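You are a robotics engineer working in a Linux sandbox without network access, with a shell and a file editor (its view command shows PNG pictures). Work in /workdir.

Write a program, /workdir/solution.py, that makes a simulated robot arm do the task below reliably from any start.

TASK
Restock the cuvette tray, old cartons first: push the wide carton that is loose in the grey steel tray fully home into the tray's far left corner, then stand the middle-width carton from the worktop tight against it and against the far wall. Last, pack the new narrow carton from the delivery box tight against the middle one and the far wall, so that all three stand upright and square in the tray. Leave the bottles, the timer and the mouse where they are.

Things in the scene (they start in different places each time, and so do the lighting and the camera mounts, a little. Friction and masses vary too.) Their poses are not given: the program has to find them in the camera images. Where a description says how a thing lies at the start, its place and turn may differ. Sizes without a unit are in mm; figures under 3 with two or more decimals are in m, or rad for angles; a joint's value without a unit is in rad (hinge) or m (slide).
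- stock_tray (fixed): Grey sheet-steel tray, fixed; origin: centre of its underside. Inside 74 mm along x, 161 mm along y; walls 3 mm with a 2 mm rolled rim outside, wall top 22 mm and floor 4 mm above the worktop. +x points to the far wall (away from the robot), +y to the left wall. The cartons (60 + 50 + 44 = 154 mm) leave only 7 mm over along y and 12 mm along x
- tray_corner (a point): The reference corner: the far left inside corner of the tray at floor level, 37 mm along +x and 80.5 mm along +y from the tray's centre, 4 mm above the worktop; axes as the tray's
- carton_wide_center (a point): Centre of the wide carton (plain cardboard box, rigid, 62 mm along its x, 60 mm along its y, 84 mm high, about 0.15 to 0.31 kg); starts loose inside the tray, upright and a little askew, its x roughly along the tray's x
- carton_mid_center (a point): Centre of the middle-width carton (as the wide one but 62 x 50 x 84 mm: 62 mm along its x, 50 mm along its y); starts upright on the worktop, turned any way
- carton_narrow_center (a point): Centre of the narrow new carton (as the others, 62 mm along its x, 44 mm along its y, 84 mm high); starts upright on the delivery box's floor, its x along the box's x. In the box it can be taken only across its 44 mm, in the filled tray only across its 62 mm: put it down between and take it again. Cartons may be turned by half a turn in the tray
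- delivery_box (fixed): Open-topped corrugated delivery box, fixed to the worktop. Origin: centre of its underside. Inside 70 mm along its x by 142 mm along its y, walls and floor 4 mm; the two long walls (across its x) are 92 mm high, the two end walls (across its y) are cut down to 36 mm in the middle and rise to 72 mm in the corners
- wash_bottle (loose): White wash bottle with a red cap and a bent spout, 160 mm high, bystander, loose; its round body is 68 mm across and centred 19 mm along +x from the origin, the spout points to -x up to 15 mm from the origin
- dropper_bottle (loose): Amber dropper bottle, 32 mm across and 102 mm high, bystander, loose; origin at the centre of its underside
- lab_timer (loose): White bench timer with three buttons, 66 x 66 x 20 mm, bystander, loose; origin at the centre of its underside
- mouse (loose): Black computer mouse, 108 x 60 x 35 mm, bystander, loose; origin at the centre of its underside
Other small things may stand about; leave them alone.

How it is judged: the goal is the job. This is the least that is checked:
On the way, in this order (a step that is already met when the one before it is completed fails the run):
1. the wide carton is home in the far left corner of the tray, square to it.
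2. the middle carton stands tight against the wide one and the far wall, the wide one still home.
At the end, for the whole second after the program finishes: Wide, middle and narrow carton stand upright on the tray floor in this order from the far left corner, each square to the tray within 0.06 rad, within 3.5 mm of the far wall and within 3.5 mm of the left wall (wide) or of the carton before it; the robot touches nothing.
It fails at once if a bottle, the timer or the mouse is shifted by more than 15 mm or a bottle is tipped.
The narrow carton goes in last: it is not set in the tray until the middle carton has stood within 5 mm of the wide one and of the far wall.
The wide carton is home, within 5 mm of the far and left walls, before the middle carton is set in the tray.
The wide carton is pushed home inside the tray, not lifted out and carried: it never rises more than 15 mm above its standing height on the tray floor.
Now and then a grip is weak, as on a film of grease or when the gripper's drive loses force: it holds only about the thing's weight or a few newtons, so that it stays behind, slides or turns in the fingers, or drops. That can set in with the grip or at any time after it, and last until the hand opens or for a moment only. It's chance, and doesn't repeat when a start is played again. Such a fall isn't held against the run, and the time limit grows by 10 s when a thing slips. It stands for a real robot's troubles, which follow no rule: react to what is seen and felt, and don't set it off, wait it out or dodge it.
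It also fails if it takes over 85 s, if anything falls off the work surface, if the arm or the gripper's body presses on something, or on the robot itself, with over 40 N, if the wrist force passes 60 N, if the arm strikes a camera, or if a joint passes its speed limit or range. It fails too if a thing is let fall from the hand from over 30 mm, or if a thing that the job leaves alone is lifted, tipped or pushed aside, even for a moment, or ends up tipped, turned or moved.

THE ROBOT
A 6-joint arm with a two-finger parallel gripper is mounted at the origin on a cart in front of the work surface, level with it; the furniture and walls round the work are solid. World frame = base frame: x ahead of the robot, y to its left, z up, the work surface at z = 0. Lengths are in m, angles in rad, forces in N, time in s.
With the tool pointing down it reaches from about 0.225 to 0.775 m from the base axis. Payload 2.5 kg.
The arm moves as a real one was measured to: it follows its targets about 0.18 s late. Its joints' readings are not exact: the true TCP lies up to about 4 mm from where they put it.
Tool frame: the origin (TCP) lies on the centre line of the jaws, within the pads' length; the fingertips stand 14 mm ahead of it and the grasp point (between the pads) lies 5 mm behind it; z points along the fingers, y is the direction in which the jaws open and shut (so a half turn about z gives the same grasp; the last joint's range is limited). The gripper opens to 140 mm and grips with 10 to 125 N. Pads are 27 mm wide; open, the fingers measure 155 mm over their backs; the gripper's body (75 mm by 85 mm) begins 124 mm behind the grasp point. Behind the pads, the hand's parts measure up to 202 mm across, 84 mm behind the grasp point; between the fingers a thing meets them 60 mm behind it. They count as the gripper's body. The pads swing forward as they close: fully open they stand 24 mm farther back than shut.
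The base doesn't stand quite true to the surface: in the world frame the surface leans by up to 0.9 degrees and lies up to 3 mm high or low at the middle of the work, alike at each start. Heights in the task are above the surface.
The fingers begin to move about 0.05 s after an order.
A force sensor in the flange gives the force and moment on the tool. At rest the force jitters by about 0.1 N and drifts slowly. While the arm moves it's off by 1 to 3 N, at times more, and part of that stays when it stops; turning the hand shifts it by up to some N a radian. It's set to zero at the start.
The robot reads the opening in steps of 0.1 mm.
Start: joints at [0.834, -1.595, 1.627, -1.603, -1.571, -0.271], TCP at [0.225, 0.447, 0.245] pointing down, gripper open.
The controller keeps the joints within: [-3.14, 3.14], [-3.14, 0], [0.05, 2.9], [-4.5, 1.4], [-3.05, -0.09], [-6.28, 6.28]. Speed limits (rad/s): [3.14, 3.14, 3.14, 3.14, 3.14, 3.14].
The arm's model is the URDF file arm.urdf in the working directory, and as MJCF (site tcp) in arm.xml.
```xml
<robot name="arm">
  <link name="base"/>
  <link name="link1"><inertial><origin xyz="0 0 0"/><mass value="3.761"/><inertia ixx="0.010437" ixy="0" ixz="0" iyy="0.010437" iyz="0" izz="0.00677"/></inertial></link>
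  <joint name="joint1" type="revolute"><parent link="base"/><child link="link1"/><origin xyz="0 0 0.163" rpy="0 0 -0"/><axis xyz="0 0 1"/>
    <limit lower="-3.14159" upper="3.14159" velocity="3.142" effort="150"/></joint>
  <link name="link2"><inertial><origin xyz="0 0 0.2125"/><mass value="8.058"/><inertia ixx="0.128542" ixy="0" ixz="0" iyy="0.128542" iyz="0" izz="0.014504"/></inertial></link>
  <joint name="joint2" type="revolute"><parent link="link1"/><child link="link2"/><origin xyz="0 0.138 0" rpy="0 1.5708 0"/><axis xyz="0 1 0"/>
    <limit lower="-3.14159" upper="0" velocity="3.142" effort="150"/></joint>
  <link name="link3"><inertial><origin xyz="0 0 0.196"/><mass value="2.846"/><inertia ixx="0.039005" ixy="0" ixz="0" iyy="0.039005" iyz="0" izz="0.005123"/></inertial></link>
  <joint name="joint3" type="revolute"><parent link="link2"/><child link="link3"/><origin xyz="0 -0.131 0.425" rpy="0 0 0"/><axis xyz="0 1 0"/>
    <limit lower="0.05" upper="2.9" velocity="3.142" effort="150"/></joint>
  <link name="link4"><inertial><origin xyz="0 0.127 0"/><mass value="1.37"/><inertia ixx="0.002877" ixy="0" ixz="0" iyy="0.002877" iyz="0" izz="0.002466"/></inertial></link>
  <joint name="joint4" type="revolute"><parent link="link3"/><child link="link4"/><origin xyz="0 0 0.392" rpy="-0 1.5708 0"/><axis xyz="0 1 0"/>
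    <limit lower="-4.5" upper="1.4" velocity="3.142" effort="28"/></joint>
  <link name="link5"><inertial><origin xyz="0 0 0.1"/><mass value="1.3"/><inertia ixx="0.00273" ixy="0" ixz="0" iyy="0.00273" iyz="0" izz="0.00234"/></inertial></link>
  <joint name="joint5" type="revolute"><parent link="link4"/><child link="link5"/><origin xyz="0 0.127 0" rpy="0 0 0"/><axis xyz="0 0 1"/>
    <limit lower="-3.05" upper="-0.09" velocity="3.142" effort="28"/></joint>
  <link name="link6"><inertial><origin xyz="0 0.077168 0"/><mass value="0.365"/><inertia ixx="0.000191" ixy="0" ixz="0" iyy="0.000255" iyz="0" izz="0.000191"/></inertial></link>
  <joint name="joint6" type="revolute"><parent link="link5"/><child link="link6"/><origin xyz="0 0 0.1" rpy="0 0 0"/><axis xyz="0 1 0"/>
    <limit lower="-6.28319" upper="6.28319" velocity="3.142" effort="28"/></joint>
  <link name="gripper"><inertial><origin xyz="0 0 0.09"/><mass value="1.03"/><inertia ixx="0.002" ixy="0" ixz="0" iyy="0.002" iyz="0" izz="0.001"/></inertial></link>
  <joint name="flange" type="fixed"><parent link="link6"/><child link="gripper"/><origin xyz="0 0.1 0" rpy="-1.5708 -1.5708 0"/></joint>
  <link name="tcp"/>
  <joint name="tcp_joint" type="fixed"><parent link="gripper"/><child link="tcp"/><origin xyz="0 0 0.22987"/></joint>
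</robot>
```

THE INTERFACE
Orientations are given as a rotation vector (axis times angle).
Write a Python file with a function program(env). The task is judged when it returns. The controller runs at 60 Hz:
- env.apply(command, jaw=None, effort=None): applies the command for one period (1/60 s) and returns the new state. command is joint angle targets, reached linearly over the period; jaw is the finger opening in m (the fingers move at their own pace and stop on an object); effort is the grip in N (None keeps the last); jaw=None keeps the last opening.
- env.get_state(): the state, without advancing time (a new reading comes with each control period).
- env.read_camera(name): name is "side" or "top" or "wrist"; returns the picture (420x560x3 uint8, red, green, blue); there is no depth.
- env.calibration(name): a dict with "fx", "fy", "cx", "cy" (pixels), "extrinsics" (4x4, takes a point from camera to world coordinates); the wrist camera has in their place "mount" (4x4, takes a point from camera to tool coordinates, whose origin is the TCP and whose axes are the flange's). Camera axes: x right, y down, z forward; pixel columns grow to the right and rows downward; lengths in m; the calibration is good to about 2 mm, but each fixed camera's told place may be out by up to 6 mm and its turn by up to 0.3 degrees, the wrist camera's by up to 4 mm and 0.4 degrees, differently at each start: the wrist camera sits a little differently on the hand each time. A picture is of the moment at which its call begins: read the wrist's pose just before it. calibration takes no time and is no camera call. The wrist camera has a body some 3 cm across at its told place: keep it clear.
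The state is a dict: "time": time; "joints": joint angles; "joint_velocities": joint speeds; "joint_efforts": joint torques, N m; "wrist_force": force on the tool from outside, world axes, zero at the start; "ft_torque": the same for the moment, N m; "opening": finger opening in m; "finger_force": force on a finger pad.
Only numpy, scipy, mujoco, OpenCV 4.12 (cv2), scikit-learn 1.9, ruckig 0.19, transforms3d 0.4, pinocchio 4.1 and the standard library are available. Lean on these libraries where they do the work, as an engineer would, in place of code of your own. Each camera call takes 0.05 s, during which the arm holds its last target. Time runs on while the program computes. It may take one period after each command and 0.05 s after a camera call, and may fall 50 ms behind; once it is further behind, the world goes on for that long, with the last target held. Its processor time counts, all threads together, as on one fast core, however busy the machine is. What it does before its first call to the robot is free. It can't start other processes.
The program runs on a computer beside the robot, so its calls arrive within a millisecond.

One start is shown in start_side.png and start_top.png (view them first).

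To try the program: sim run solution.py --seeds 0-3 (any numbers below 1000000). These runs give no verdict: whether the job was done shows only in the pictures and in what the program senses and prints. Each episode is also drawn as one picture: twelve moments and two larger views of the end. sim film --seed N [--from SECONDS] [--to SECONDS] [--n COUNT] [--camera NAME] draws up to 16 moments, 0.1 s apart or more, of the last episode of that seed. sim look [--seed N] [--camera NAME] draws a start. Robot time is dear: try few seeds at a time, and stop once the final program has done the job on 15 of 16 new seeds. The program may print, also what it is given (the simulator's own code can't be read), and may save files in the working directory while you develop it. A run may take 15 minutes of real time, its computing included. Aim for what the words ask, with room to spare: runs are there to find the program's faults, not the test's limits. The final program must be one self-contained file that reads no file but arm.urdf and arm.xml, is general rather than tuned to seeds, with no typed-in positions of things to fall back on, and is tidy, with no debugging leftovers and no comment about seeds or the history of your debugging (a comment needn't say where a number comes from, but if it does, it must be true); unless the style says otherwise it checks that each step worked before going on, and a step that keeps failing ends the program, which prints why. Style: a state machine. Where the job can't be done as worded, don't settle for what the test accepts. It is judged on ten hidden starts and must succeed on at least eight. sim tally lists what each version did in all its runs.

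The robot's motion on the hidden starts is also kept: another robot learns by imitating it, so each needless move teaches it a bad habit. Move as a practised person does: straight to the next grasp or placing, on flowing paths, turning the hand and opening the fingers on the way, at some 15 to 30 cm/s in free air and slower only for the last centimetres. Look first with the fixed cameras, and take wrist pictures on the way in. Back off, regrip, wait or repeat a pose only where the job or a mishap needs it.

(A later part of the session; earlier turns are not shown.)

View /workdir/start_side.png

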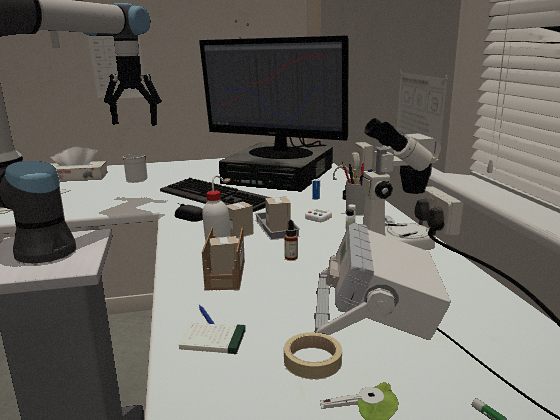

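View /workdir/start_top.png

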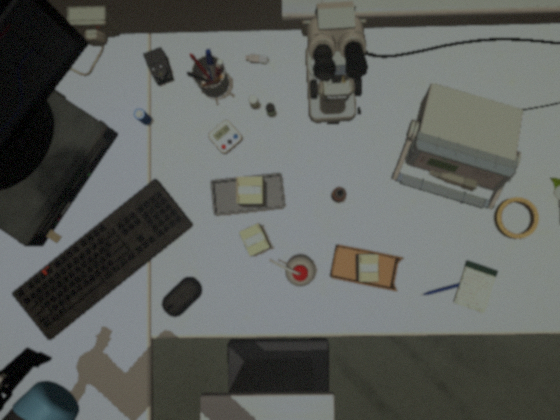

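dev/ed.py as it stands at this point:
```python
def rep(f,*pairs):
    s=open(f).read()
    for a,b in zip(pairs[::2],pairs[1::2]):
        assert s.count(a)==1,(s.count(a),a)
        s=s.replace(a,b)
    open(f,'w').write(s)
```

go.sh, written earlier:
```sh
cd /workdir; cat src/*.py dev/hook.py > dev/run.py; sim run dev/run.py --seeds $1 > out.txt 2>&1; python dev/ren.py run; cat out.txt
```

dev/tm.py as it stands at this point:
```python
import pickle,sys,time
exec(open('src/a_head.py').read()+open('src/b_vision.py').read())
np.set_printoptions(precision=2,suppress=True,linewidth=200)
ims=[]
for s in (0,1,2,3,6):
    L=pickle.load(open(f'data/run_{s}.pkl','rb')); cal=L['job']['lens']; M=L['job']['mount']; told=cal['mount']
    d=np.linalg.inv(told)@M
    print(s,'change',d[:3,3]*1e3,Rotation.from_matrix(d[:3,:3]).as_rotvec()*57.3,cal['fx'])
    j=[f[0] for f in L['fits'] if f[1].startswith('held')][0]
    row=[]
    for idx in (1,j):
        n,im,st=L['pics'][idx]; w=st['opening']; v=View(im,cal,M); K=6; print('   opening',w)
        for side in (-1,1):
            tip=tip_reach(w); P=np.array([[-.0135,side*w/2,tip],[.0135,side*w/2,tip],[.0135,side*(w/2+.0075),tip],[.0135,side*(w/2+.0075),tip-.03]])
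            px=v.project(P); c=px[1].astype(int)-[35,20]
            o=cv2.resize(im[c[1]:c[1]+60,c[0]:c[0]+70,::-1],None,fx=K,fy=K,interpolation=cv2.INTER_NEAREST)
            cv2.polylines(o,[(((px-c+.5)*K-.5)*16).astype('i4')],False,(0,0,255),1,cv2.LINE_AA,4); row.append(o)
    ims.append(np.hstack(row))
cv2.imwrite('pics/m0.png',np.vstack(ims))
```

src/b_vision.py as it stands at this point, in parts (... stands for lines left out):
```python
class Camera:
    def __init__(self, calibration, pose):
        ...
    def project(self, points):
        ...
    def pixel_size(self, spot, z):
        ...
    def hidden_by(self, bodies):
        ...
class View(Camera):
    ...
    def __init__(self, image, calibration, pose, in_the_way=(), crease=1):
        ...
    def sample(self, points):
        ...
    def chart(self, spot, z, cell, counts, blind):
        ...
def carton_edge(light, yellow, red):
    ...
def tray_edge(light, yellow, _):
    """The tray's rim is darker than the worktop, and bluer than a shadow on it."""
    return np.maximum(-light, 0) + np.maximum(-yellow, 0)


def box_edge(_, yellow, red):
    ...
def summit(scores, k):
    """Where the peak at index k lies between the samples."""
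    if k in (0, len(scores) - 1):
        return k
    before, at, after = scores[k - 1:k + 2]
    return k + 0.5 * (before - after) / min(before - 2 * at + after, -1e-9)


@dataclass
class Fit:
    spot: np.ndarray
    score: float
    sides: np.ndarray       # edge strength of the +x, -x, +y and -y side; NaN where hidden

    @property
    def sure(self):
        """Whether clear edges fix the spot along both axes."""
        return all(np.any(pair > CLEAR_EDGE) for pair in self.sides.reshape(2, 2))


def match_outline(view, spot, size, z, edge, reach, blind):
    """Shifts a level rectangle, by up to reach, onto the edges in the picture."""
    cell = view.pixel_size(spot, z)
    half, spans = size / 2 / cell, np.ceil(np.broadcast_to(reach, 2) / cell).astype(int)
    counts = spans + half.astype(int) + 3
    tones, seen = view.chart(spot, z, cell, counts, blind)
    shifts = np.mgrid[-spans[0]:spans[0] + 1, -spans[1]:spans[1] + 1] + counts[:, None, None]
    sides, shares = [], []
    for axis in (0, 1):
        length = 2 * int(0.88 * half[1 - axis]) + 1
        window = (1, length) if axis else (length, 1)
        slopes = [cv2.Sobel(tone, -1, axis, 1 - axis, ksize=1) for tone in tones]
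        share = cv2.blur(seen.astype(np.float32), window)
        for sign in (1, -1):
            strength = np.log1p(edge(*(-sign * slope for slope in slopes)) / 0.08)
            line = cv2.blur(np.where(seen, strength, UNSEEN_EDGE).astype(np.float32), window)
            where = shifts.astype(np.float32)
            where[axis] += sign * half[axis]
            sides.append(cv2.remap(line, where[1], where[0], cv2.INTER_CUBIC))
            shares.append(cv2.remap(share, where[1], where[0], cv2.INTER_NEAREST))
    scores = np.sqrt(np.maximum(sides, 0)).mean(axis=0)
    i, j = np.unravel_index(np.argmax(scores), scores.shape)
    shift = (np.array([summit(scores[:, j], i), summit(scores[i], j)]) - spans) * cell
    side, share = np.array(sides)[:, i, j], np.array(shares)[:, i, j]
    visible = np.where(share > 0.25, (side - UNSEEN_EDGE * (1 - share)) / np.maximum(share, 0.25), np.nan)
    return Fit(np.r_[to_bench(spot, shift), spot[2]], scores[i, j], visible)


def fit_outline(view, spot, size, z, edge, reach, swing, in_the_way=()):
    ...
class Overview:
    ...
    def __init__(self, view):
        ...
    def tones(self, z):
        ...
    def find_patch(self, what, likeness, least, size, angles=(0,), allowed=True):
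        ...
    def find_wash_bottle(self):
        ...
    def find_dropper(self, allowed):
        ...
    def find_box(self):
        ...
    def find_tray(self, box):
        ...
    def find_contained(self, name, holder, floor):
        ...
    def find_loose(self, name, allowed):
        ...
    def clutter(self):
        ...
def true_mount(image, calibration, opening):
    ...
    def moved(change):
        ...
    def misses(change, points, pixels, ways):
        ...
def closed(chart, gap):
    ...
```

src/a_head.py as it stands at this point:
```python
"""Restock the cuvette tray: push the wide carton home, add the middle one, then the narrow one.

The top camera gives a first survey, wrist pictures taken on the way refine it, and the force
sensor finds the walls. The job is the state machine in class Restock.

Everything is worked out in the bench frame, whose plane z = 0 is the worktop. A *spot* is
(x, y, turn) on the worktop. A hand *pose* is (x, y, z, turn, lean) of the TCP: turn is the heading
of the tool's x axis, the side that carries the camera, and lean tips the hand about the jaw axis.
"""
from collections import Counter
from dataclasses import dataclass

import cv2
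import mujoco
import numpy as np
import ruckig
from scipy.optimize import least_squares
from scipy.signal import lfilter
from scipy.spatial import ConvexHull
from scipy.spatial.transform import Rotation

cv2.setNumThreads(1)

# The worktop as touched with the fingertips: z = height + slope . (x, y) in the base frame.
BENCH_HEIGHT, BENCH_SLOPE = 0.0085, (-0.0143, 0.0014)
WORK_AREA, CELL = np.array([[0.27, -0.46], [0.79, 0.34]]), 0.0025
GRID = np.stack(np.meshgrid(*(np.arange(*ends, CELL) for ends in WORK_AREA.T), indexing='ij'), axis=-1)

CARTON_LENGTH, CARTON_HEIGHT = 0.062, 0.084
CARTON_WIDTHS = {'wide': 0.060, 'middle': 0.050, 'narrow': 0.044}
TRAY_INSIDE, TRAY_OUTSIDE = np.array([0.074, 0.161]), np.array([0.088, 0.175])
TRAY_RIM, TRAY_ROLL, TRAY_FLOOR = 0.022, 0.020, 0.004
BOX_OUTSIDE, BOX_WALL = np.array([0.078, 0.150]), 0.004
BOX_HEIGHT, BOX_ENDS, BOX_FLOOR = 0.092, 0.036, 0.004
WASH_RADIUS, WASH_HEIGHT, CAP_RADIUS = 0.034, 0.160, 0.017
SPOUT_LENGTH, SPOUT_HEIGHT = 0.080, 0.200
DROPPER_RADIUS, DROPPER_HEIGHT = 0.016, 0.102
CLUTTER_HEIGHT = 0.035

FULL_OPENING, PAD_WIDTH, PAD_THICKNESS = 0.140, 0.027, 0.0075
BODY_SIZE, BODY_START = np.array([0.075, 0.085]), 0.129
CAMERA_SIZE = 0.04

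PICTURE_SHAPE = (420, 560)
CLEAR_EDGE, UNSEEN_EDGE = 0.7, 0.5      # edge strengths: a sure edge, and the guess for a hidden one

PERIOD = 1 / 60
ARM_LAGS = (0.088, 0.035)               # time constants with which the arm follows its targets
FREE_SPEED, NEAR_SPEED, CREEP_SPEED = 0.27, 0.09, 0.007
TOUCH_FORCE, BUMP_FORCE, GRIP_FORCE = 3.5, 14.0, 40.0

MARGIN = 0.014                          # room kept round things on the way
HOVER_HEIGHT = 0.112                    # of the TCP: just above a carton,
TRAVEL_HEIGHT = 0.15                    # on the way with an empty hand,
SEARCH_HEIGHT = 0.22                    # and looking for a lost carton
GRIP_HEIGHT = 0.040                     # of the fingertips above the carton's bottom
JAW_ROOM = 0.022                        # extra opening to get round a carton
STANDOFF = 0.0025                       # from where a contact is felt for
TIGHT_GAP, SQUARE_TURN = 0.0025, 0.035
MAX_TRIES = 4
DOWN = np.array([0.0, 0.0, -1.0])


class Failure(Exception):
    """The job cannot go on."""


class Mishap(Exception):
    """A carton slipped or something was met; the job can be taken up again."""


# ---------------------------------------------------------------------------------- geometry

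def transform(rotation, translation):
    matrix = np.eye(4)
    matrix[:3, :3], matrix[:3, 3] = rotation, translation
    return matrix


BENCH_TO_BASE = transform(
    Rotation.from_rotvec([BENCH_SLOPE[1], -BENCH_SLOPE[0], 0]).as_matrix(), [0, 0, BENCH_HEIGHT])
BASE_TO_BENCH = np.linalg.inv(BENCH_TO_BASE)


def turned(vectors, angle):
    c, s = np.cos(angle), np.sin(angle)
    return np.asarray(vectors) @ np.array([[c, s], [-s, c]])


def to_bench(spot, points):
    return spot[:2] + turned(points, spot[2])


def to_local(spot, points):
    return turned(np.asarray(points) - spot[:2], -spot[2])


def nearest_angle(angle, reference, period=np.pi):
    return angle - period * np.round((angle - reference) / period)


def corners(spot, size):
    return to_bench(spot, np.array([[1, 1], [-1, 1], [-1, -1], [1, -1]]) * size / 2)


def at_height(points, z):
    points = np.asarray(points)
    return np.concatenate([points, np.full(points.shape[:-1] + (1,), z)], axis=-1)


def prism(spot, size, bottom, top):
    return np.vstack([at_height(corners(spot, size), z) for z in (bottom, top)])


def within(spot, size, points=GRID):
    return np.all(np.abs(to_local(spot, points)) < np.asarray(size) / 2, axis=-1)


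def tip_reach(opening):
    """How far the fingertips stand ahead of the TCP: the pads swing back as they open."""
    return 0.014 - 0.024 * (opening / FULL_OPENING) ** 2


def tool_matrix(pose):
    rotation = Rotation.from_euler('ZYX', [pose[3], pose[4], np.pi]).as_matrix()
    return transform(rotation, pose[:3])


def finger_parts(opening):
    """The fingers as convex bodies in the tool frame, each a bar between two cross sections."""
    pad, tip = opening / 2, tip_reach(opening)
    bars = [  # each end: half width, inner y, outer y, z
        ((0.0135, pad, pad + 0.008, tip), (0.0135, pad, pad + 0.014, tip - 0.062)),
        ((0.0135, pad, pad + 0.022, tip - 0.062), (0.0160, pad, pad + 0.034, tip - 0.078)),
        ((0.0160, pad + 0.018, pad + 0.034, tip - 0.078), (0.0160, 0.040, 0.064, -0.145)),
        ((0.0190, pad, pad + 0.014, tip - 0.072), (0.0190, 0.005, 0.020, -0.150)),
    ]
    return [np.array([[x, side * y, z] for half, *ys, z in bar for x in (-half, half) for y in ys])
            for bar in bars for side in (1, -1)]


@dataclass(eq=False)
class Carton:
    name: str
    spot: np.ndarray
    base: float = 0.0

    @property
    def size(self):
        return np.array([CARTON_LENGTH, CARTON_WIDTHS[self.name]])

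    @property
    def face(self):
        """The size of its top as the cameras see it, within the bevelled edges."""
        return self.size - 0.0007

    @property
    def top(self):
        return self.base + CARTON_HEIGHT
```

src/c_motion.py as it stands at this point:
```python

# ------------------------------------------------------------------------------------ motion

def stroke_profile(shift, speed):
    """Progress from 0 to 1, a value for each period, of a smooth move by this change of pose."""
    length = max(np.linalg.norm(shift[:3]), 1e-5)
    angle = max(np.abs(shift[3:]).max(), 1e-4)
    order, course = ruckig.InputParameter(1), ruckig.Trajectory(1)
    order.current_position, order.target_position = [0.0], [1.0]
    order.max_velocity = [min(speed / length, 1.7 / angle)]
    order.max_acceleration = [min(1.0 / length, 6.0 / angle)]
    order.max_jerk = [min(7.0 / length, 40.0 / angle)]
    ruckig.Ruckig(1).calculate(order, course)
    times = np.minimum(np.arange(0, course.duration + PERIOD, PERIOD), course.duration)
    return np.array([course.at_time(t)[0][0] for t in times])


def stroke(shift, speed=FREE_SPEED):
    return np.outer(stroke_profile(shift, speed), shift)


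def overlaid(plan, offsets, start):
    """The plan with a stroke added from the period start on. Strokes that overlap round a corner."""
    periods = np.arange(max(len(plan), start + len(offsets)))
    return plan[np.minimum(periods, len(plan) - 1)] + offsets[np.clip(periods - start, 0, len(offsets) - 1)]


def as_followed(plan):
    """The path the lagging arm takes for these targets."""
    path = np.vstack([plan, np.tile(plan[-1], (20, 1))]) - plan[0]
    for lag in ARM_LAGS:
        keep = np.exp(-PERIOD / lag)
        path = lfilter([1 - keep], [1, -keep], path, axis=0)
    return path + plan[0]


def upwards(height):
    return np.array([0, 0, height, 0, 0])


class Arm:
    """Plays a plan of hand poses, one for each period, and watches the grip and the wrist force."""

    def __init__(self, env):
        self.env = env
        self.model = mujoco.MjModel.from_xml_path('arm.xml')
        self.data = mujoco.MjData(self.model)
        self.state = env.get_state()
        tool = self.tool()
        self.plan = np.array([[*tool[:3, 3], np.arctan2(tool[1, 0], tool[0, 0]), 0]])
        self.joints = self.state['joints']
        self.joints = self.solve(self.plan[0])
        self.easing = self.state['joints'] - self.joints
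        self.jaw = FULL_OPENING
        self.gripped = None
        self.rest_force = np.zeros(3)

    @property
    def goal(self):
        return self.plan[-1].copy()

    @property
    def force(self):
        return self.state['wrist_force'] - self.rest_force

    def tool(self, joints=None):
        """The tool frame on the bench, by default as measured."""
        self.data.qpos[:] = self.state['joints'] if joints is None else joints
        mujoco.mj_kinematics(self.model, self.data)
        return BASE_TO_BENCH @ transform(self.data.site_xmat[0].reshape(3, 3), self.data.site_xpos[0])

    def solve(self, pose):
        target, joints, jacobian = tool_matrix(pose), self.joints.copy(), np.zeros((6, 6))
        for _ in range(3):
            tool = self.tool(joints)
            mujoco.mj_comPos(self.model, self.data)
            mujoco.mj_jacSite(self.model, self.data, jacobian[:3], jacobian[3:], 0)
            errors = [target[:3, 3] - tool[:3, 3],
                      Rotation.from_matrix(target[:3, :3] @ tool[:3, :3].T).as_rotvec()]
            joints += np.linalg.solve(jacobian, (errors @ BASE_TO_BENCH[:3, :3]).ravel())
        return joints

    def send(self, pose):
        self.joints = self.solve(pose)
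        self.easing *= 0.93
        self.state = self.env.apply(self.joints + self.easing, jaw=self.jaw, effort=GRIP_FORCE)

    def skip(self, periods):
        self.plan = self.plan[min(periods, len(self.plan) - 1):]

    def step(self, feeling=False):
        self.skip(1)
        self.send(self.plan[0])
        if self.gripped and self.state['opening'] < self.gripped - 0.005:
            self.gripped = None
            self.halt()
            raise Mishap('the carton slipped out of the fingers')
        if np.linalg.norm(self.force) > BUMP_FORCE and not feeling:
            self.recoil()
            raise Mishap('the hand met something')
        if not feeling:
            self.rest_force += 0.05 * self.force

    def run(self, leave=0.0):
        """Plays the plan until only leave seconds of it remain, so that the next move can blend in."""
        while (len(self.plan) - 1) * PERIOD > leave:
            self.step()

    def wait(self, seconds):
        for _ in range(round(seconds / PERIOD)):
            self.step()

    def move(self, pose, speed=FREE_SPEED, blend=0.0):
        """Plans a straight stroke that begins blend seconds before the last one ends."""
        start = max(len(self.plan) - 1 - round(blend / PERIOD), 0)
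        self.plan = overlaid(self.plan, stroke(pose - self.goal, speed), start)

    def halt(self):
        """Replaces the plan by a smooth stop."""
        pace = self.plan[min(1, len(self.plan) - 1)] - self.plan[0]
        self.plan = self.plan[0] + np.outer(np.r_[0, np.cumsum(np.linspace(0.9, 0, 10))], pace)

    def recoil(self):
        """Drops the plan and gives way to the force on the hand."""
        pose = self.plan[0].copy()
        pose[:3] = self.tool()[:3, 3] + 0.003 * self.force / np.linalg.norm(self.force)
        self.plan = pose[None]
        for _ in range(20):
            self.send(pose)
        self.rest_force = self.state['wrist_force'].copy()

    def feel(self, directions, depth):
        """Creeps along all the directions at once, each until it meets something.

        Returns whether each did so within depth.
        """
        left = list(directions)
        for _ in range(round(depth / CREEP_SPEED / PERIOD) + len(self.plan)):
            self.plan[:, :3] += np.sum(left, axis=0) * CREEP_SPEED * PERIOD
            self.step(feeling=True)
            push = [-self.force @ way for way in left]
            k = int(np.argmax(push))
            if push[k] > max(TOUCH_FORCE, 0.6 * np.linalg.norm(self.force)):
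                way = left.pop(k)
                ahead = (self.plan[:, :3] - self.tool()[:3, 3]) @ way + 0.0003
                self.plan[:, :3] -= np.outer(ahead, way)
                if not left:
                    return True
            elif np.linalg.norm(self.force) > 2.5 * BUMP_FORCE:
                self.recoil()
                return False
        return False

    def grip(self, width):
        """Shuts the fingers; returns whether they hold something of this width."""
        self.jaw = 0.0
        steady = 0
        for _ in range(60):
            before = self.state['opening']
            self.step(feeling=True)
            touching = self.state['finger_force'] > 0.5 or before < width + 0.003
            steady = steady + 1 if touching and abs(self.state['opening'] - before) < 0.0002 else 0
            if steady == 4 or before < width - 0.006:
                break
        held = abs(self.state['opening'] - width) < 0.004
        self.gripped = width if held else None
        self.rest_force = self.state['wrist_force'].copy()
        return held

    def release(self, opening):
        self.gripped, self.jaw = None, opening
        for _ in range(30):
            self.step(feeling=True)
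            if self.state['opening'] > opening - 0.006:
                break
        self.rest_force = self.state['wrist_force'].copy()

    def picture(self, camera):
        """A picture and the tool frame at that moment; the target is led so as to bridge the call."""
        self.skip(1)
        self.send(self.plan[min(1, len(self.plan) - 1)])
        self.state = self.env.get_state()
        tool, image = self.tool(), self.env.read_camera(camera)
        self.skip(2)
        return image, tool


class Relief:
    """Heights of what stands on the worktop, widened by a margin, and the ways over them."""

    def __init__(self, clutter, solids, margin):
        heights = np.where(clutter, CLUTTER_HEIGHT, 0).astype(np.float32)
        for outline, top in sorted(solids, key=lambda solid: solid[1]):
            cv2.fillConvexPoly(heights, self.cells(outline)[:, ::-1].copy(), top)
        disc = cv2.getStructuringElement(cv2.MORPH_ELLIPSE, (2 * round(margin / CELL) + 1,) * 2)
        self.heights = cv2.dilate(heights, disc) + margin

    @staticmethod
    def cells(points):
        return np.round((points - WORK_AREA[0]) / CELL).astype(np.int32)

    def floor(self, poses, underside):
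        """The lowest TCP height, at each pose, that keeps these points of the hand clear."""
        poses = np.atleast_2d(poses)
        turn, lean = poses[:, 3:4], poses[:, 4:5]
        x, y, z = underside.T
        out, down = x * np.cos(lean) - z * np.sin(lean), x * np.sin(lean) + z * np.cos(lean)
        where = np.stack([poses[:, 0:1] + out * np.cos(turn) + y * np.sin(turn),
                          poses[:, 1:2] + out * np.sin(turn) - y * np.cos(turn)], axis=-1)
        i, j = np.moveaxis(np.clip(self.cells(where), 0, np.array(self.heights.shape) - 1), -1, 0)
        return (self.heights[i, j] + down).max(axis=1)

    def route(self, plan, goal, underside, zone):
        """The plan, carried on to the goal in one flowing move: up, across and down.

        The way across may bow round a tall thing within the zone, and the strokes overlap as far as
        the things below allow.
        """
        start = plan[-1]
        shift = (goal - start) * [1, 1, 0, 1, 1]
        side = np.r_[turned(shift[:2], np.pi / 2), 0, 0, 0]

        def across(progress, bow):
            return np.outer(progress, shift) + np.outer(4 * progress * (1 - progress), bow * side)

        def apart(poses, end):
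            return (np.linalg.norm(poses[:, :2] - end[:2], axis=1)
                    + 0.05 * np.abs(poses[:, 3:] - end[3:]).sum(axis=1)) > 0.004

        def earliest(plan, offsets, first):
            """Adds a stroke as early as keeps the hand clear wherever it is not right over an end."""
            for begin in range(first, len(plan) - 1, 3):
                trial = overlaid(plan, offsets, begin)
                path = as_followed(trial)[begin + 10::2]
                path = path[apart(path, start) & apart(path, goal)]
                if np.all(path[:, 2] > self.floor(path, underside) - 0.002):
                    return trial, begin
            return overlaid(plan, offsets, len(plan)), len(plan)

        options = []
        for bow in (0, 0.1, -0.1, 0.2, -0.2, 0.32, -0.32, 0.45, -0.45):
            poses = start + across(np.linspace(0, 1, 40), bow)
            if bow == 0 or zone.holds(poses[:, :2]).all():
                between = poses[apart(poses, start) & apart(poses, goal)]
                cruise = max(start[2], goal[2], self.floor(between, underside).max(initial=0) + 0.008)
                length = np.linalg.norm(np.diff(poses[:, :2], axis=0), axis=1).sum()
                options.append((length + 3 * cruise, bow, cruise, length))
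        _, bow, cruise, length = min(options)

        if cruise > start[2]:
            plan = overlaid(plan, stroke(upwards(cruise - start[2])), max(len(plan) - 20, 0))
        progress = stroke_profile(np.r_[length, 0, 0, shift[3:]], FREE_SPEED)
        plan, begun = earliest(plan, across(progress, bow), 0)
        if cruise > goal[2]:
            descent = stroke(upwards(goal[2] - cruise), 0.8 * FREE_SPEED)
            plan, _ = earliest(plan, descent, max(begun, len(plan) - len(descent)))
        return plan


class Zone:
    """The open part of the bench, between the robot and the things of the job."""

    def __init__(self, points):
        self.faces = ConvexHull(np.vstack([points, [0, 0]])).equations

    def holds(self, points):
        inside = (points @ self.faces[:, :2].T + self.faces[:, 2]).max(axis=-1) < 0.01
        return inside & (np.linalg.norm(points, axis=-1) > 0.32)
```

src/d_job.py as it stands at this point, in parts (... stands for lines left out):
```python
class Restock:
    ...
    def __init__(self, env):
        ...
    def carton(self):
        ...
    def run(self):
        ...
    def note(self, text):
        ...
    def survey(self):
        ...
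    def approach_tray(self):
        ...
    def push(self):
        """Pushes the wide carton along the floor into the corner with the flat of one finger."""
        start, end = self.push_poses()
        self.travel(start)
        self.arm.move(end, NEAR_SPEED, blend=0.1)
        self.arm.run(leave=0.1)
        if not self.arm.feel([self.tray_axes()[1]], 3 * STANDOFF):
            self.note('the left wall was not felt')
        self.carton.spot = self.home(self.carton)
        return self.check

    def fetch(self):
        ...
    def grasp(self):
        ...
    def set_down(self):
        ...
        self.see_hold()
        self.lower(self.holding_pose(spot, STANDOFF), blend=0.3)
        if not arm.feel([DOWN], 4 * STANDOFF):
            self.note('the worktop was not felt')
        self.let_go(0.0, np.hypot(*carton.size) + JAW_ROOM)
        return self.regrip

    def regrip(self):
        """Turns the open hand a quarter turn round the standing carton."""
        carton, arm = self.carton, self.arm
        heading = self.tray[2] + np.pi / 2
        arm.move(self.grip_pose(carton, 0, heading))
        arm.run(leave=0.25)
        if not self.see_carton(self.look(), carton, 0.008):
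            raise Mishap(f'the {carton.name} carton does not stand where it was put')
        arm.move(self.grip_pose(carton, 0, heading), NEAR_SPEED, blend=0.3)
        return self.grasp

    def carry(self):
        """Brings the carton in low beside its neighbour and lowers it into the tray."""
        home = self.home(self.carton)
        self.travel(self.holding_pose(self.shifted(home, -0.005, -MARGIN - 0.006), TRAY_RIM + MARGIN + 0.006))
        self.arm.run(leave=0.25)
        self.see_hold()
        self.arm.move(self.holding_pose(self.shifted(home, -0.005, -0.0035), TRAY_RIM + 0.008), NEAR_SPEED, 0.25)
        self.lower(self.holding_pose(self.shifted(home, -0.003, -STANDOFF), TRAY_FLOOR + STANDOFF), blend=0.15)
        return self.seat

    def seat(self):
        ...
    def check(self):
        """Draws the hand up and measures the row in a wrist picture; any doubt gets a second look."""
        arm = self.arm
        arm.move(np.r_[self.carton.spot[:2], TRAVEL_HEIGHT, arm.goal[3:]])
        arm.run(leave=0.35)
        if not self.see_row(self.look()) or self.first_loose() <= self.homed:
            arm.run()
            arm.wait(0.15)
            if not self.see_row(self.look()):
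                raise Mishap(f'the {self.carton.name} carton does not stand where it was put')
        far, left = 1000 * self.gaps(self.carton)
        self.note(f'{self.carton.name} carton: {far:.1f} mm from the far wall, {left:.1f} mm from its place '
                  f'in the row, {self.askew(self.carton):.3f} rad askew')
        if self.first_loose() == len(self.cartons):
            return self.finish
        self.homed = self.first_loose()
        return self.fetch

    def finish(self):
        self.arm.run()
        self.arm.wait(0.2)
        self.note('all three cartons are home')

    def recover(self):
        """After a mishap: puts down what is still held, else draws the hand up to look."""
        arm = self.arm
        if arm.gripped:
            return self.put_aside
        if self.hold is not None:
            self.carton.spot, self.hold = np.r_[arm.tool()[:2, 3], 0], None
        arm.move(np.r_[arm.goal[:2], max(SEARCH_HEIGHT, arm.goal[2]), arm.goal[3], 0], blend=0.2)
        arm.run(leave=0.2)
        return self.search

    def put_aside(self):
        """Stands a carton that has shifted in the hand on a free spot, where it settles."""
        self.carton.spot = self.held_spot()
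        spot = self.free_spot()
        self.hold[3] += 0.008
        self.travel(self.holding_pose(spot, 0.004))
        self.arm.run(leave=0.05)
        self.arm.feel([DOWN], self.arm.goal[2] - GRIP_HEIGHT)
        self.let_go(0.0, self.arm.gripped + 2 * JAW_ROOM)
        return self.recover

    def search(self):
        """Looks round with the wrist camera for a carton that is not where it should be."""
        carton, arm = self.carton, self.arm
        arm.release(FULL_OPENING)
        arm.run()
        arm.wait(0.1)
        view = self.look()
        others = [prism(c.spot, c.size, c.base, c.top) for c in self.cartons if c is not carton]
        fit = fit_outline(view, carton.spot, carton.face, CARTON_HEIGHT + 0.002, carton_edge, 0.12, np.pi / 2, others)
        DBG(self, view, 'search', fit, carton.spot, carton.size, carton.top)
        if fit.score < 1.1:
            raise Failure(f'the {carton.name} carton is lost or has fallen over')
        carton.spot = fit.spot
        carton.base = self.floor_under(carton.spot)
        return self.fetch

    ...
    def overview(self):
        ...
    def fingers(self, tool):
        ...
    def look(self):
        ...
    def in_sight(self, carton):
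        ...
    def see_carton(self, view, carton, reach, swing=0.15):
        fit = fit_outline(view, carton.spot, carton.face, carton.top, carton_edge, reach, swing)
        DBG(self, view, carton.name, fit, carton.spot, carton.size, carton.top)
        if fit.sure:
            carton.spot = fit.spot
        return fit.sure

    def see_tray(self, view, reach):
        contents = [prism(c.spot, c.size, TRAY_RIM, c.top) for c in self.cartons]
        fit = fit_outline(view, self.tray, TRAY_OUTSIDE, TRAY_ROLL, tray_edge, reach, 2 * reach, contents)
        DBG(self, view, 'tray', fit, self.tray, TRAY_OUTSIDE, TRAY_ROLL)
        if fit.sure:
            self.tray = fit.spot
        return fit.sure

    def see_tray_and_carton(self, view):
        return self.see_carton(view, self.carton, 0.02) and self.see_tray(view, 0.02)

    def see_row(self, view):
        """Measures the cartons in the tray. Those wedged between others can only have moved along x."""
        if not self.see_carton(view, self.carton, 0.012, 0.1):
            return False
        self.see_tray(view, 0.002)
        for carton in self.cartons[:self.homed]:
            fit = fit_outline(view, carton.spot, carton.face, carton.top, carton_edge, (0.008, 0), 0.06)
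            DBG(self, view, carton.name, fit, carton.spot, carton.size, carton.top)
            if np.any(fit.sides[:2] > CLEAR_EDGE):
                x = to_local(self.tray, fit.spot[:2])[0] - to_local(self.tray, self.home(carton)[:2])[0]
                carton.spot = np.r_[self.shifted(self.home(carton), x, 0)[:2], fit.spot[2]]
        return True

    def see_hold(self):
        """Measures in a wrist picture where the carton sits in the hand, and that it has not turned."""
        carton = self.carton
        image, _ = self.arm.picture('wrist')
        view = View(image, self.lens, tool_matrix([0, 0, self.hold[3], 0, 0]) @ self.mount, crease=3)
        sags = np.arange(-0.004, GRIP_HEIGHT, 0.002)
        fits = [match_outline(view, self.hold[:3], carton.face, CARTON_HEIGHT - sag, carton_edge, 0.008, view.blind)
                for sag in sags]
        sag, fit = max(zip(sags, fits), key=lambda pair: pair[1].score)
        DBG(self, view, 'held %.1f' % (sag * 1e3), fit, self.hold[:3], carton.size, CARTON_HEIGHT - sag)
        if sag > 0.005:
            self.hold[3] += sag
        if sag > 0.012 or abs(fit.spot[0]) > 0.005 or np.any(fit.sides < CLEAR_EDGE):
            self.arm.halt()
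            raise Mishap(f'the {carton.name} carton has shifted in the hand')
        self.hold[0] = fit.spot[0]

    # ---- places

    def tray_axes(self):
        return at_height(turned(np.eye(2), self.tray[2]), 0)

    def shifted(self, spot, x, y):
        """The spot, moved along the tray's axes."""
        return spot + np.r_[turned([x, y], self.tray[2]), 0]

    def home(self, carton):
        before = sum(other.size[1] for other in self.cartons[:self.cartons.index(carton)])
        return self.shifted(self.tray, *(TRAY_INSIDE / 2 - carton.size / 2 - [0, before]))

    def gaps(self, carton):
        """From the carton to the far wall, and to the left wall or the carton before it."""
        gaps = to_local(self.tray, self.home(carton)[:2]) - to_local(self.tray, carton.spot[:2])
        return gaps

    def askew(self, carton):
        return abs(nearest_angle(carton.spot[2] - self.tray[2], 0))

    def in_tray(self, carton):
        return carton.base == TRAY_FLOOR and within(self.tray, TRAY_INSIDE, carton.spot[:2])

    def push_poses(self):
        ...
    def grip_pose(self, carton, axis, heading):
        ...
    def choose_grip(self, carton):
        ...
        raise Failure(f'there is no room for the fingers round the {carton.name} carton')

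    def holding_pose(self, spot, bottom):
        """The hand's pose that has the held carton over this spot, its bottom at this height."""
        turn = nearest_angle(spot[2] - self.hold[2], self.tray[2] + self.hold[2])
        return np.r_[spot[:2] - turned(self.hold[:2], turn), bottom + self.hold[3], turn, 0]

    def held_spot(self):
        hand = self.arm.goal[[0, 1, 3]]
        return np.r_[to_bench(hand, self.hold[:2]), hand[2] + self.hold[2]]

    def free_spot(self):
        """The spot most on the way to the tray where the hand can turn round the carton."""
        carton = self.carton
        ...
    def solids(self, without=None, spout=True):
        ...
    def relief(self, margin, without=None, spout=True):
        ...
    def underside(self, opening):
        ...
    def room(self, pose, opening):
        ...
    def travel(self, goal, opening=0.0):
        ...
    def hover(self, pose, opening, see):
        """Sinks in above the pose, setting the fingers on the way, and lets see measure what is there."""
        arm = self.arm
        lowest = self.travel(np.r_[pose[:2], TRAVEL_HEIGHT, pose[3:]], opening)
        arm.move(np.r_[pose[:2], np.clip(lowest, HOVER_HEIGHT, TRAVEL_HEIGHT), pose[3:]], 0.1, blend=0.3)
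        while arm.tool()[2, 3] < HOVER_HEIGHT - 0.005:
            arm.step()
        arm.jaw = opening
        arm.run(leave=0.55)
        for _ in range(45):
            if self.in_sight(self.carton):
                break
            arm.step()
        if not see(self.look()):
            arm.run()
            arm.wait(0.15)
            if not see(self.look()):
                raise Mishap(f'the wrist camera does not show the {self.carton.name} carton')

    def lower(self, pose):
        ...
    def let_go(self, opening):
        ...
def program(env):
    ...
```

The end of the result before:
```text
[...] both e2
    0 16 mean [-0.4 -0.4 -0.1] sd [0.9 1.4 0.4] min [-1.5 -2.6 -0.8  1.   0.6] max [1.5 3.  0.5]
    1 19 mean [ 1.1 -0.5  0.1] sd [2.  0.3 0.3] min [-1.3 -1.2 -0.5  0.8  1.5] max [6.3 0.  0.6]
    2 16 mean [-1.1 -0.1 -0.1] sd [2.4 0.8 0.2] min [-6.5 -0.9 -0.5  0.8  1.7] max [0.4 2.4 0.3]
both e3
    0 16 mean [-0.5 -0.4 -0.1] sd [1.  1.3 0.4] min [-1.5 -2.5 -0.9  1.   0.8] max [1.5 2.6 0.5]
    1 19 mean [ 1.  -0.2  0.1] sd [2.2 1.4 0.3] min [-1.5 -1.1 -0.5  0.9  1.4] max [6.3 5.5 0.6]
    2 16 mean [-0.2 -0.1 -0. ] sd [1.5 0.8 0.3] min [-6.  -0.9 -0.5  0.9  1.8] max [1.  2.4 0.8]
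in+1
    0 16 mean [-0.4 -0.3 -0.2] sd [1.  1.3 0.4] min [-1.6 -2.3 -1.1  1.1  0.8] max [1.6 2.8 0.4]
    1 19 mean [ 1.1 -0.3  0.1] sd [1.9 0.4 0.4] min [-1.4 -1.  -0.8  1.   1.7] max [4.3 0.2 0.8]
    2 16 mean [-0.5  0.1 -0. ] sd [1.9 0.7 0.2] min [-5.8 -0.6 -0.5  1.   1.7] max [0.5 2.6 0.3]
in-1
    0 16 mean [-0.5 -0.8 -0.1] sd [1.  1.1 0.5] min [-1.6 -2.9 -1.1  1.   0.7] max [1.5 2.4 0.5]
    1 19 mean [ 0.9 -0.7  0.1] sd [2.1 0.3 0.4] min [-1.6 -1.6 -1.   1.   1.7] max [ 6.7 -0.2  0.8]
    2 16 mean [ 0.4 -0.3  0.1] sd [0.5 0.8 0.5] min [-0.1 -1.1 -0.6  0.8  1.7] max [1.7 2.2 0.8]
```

```bash
cd /workdir; python - <<'E'
import sys; sys.path.insert(0,'dev'); from ed import rep
rep('src/b_vision.py',
'''    """Shifts a level rectangle, or several nested ones, by up to reach onto the edges in the picture."""
    cell = view.pixel_size(spot, z)
    halves, spans = np.atleast_2d(size) / 2 / cell, np.ceil(np.broadcast_to(reach, 2) / cell).astype(int)
    counts = spans + halves.max(axis=0).astype(int) + 3
''','''    """Shifts a level rectangle, by up to reach, onto the edges in the picture."""
    cell = view.pixel_size(spot, z)
    half, spans = size / 2 / cell, np.ceil(np.broadcast_to(reach, 2) / cell).astype(int)
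    counts = spans + half.astype(int) + 3
''',"int(0.88 * halves[:, 1 - axis].min())","int(0.88 * half[1 - axis])",
'''            places = [np.float32(shifts + (sign * half * np.eye(2)[axis])[:, None, None]) for half in halves]
            sides.append(np.mean([cv2.remap(line, j, i, cv2.INTER_CUBIC) for i, j in places], axis=0))
            shares.append(np.mean([cv2.remap(share, j, i, cv2.INTER_NEAREST) for i, j in places], axis=0))
''','''            where = shifts.astype(np.float32)
            where[axis] += sign * half[axis]
            sides.append(cv2.remap(line, where[1], where[0], cv2.INTER_CUBIC))
            shares.append(cv2.remap(share, where[1], where[0], cv2.INTER_NEAREST))
''',
'''    @property
    def sure(self):
        """Whether clear edges fix the spot along both axes."""
        return all(np.any(pair > CLEAR_EDGE) for pair in self.sides.reshape(2, 2))
''','''    @property
    def clear(self):
        """How many sides are clearly seen along x and along y."""
        return (self.sides > CLEAR_EDGE).reshape(2, 2).sum(axis=1)

    @property
    def sure(self):
        return self.clear.min() > 0
''',"return np.maximum(-light, 0) + np.maximum(-yellow, 0)","return np.maximum(-light, 0) + 2 * np.maximum(-yellow, 0)")
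rep('src/a_head.py',"3.5, 14.0, 40.0","3.5, 14.0, 25.0")
rep('src/c_motion.py',
'''        self.gripped = None
        self.rest_force''','''        self.gripped = None         # the width that is held
        self.picked = None          # where it was gripped, until the hand leaves that place
        self.weak = 0               # periods for which the grip has been weak
        self.rest_force''',
'''        if self.gripped and self.state['opening'] < self.gripped - 0.005:
            self.gripped = None
            self.halt()
            raise Mishap('the carton slipped out of the fingers')
''','''        if self.gripped:
            self.watch_grip(feeling)
''',
'''    def run(self, leave''','''    def watch_grip(self, feeling):
        """A lost load stops the hand. A weak grip does so only while the load can be put straight back."""
        if self.state['opening'] < self.gripped - 0.0035:
            self.jaw, self.gripped = self.gripped + JAW_ROOM, None
            self.halt()
            raise Mishap('the carton slipped out of the fingers')
        if self.picked is not None and np.linalg.norm(self.plan[0, :2] - self.picked) > 0.003:
            self.picked = None
        self.weak = self.weak + 1 if self.state['finger_force'] < 0.5 * GRIP_FORCE else 0
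        if self.weak == 3 and self.picked is not None and not feeling:
            self.halt()
            raise Mishap('the grip is weak')

    def run(self, leave''',
'''        """Replaces the plan by a smooth stop."""
        pace = self.plan[min(1, len(self.plan) - 1)] - self.plan[0]
        self.plan = self.plan[0] + np.outer(np.r_[0, np.cumsum(np.linspace(0.9, 0, 10))], pace)
''','''        """Replaces the plan by a smooth stop, at about the height the hand has now."""
        pace = self.plan[min(1, len(self.plan) - 1)] - self.plan[0]
        self.plan = self.plan[0] + np.outer(np.r_[0, np.cumsum(np.linspace(0.9, 0, 10))], pace)
        self.plan[:, 2] = np.interp(range(len(self.plan)), [0, 4], [self.plan[0, 2], self.tool()[2, 3] + 0.004])
''',
'''        """Shuts the fingers; returns whether they hold something of this width."""
        self.jaw = 0.0
''','''        """Shuts the fingers, but little farther than this width; returns whether they hold it."""
        self.jaw = width - 0.007
''',
'''            touching = self.state['finger_force'] > 0.5 or before < width + 0.003
            steady = steady + 1 if touching and abs(self.state['opening'] - before) < 0.0002 else 0
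            if steady == 4 or before < width - 0.006:
                break
        held = abs(self.state['opening'] - width) < 0.004
        self.gripped = width if held else None
''','''            touching = self.state['finger_force'] > 0.5 or before < width + 0.003
            steady = steady + 1 if touching and abs(self.state['opening'] - before) < 0.0002 else 0
            if steady == 4:
                break
        held = abs(self.state['opening'] - width) < 0.003
        if held:
            self.gripped, self.picked, self.weak = width, self.plan[0, :2].copy(), 0
        else:
            self.release(width + JAW_ROOM)
''')
s=open('src/d_job.py').read()
def block(a,b,new):
    global s
    i=s.index(a); j=s.index(b,i); s=s[:i]+new+s[j:]
block('    def regrip(self)','    def carry(self)','''    def regrip(self):
        """Brings the open hand, which is still round the carton, into place for a new grip."""
        carton, arm = self.carton, self.arm
        grip = self.choose_grip(carton)
        arm.move(self.grip_pose(carton, *grip))
        arm.run(leave=0.25)
        if not self.see_carton(self.look(), carton, 0.008):
            raise Mishap(f'the {carton.name} carton does not stand where it was put')
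        arm.move(self.grip_pose(carton, *grip), NEAR_SPEED, blend=0.3)
        return self.grasp

''')
block('    def recover(self)','    def search(self)','''    def recover(self):
        """After a mishap: puts down what is still held, else draws the hand up to look."""
        arm = self.arm
        if arm.gripped:
            return self.put_down
        if self.hold is not None:
            self.carton.spot, self.hold = np.r_[arm.tool()[:2, 3], 0], None
        arm.move(np.r_[arm.goal[:2], max(SEARCH_HEIGHT, arm.goal[2]), arm.goal[3], 0], blend=0.1)
        arm.run(leave=0.3)
        return self.search

    def put_down(self):
        """Stands a badly held carton back where it was taken, or else on a free spot, to grip it anew."""
        carton, arm = self.carton, self.arm
        arm.run()
        arm.wait(0.15)
        standoff = STANDOFF if self.measure_hold() else 5 * STANDOFF
        if arm.picked is not None:
            spot, base, opening = self.held_spot(), carton.base, arm.gripped + JAW_ROOM
            self.lower(self.holding_pose(spot, min(base + standoff, arm.goal[2] - self.hold[3])), 0, 0.15)
        else:
            carton.spot = self.held_spot()
            spot, base, opening = self.free_spot(), 0.0, np.hypot(*carton.size) + JAW_ROOM
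            self.travel(self.holding_pose(spot, 0.022))
            self.lower(self.holding_pose(spot, standoff), 0.2)
        arm.feel([DOWN], standoff + 2 * STANDOFF)
        self.let_go(base, opening)
        return self.regrip

''')
block('    def see_tray(self','    def see_tray_and_carton','''    def see_tray(self, view, reach, sides):
        """Measures the tray along each axis on which this many of its sides show: one may be a shadow."""
        contents = [prism(c.spot, c.size, TRAY_RIM, c.top) for c in self.cartons]
        fit = fit_outline(view, self.tray, TRAY_OUTSIDE, TRAY_ROLL, tray_edge, reach, 2 * reach, contents)
        DBG(self, view, 'tray', fit, self.tray, TRAY_OUTSIDE, TRAY_ROLL)
        known = fit.clear >= sides
        self.tray = self.shifted(self.tray, *to_local(self.tray, fit.spot[:2]) * known)
        if known[0]:
            self.tray[2] = fit.spot[2]
        return known.all()

''')
block('    def see_row(self','    # ---- places','''    def see_row(self, view):
        """Measures the cartons in the tray. Those wedged between others can only have moved along x."""
        if not self.see_carton(view, self.carton, 0.012, 0.1):
            return False
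        self.see_tray(view, 0.006, 2)
        overlap = np.minimum(self.gaps(self.carton), 0)
        self.tray = self.shifted(self.tray, -overlap[0], 0)
        for carton in self.cartons[:self.homed]:
            fit = fit_outline(view, carton.spot, carton.face, carton.top, carton_edge, (0.008, 0), 0.06)
            DBG(self, view, carton.name, fit, carton.spot, carton.size, carton.top)
            if fit.clear[0]:
                slid = turned(fit.spot[:2] - carton.spot[:2], -self.tray[2])[0]
                carton.spot = np.r_[self.shifted(carton.spot, slid, 0)[:2], fit.spot[2]]
        return True

    def measure_hold(self):
        """Measures in a wrist picture where the carton sits in the hand; returns whether it sits level."""
        carton = self.carton
        image, _ = self.arm.picture('wrist')
        view = View(image, self.lens, tool_matrix([0, 0, self.hold[3], 0, 0]) @ self.mount, crease=3)
        sags = np.arange(-0.004, GRIP_HEIGHT, 0.002)
        fits = [match_outline(view, self.hold[:3], carton.face, CARTON_HEIGHT - sag, carton_edge, 0.008, view.blind)
                for sag in sags]
        sag, fit = max(zip(sags, fits), key=lambda pair: pair[1].score)
        DBG(self, view, 'held %.1f' % (sag * 1e3), fit, self.hold[:3], carton.size, CARTON_HEIGHT - sag)
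        self.hold[0] = fit.spot[0]
        if sag > 0.005:
            self.hold[3] += sag - 0.002
        return fit.clear.min() == 2 and abs(fit.spot[0]) < 0.006

    def see_hold(self):
        """Makes sure that the carton has not turned in the hand or slid far."""
        before = self.hold[3]
        if not self.measure_hold() or self.hold[3] > before + 0.012:
            self.arm.halt()
            raise Mishap(f'the {self.carton.name} carton has shifted in the hand')

''')
block('    def home(self','    def gaps(self','''    def home(self, carton):
        """The carton's spot against the far wall, and the left wall or the carton before it."""
        x, y = TRAY_INSIDE / 2
        number = self.cartons.index(carton)
        if number:
            before = self.cartons[number - 1]
            y = to_local(self.tray, before.spot[:2])[1] - before.size[1] / 2
        return self.shifted(self.tray, *([x, y] - carton.size / 2))

''')
open('src/d_job.py','w').write(s)
rep('src/d_job.py',"self.see_tray(view, 0.02)","self.see_tray(view, 0.02, 1)","arm.run(leave=0.55)\n        for _ in range(45):","arm.run(leave=0.35)\n        for _ in range(36):",
"self.arm.feel([self.tray_axes()[1]], 3 * STANDOFF)","self.arm.feel([self.tray_axes()[1]], 5 * STANDOFF)",
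"    def lower(self, pose, blend):\n        self.arm.move(pose, 0.06, blend)","    def lower(self, pose, blend, speed=0.06):\n        self.arm.move(pose, speed, blend)",
"{far:.1f} mm from the far wall, {left:.1f} mm from its place '\n                  f'in the row, {self","gaps of {far:.1f} mm ahead and {left:.1f} mm to the left, '\n                  f'{self",
"    def held_spot(self):\n        hand = self.arm.goal[[0, 1, 3]]","    def held_spot(self):\n        hand = self.arm.goal[[0, 1, 3]]")
E
cat > dev/short.sh <<'E'
grep -vE 'fit |s  (survey|appr|push|check|fetch|grasp|carry|seat|set_down|regrip|finish)|KEY|printed|drawn' out.txt | sed 's/  peaks (.*limit)://'
E
bash dev/go.sh 16-23 >/dev/null; bash dev/short.sh
```

```text
seed 16: ran (32.68 s, 0.93 s of it while the program computed)
 {'wrist_N': 10.53, 'joint_speed': 0.65}
      5.1 s  wide carton: gaps of 0.0 mm ahead and -0.7 mm to the left, 0.008 rad askew
     11.9 s  middle carton: gaps of 0.2 mm ahead and -0.5 mm to the left, 0.006 rad askew
     15.7 s  the carton slipped out of the fingers
     15.7 s  recover
     16.3 s  search
     24.1 s  the carton slipped out of the fingers
     24.1 s  recover
     24.8 s  search
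     30.8 s  narrow carton: gaps of 0.1 mm ahead and 0.0 mm to the left, 0.003 rad askew
     31.3 s  all three cartons are home
seed 17: ran (24.12 s, 0.33 s of it while the program computed)
 {'wrist_N': 7.76, 'joint_speed': 0.62}
      5.9 s  wide carton: gaps of -0.0 mm ahead and -0.6 mm to the left, 0.004 rad askew
     12.1 s  middle carton: gaps of -0.0 mm ahead and -0.1 mm to the left, 0.005 rad askew
     22.3 s  narrow carton: gaps of -0.0 mm ahead and -0.2 mm to the left, 0.005 rad askew
     22.8 s  all three cartons are home
seed 18: ran (24.15 s, 0.25 s of it while the program computed)
 {'wrist_N': 13.18, 'joint_speed': 0.54}
      5.5 s  wide carton: gaps of 0.0 mm ahead and -0.8 mm to the left, 0.005 rad askew
     11.4 s  middle carton: gaps of 0.1 mm ahead and 0.5 mm to the left, 0.005 rad askew
     22.2 s  narrow carton: gaps of -0.0 mm ahead and -0.5 mm to the left, 0.002 rad askew
     22.8 s  all three cartons are home
seed 19: ran (27.33 s, 0.63 s of it while the program computed)
 {'wrist_N': 13.09, 'joint_speed': 0.54}
      6.0 s  wide carton: gaps of 1.5 mm ahead and -0.2 mm to the left, 0.001 rad askew
     11.4 s  middle carton: gaps of 2.1 mm ahead and 0.6 mm to the left, 0.013 rad askew
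     14.7 s  the grip is weak
     14.7 s  recover
     14.7 s  put_down
     14.7 s  the carton slipped out of the fingers
     14.7 s  recover
     15.3 s  search
     25.4 s  narrow carton: gaps of 2.0 mm ahead and 0.0 mm to the left, 0.012 rad askew
     26.0 s  all three cartons are home
seed 20: ran (31.77 s, 0.85 s of it while the program computed)
 {'wrist_N': 14.91, 'joint_speed': 0.54}
      6.1 s  wide carton: gaps of 0.8 mm ahead and -0.5 mm to the left, 0.028 rad askew
     12.0 s  middle carton: gaps of 1.3 mm ahead and 2.4 mm to the left, 0.003 rad askew
     15.4 s  the carton slipped out of the fingers
     15.4 s  recover
     16.0 s  search
     23.4 s  the grip is weak
     23.4 s  recover
     23.4 s  put_down
     30.2 s  narrow carton: gaps of 1.3 mm ahead and 0.2 mm to the left, 0.014 rad askew
     30.4 s  all three cartons are home
seed 21: ran (24.07 s, 0.38 s of it while the program computed)
 {'wrist_N': 13.55, 'joint_speed': 0.54}
      6.1 s  wide carton: gaps of 0.0 mm ahead and -0.9 mm to the left, 0.001 rad askew
     12.3 s  middle carton: gaps of 0.0 mm ahead and 0.4 mm to the left, 0.006 rad askew
     22.2 s  narrow carton: gaps of 0.2 mm ahead and -0.7 mm to the left, 0.005 rad askew
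     22.8 s  all three cartons are home
seed 22: ran (28.44 s, 0.78 s of it while the program computed)
 {'wrist_N': 10.2, 'joint_speed': 0.54}
      5.8 s  wide carton: gaps of 0.6 mm ahead and -0.9 mm to the left, 0.001 rad askew
      8.8 s  the carton slipped out of the fingers
      8.8 s  recover
      9.4 s  search
     16.1 s  middle carton: gaps of 0.5 mm ahead and 0.8 mm to the left, 0.003 rad askew
     26.5 s  narrow carton: gaps of 0.1 mm ahead and -0.5 mm to the left, 0.000 rad askew
     27.1 s  all three cartons are home
seed 23: ran (25.03 s, 0.23 s of it while the program computed)
 {'wrist_N': 7.25, 'joint_speed': 0.64}
      5.6 s  wide carton: gaps of 0.0 mm ahead and -0.7 mm to the left, 0.002 rad askew
     12.4 s  middle carton: gaps of 0.3 mm ahead and -0.5 mm to the left, 0.005 rad askew
     23.2 s  narrow carton: gaps of 0.0 mm ahead and 0.0 mm to the left, 0.002 rad askew
     23.7 s  all three cartons are home
8 run
```

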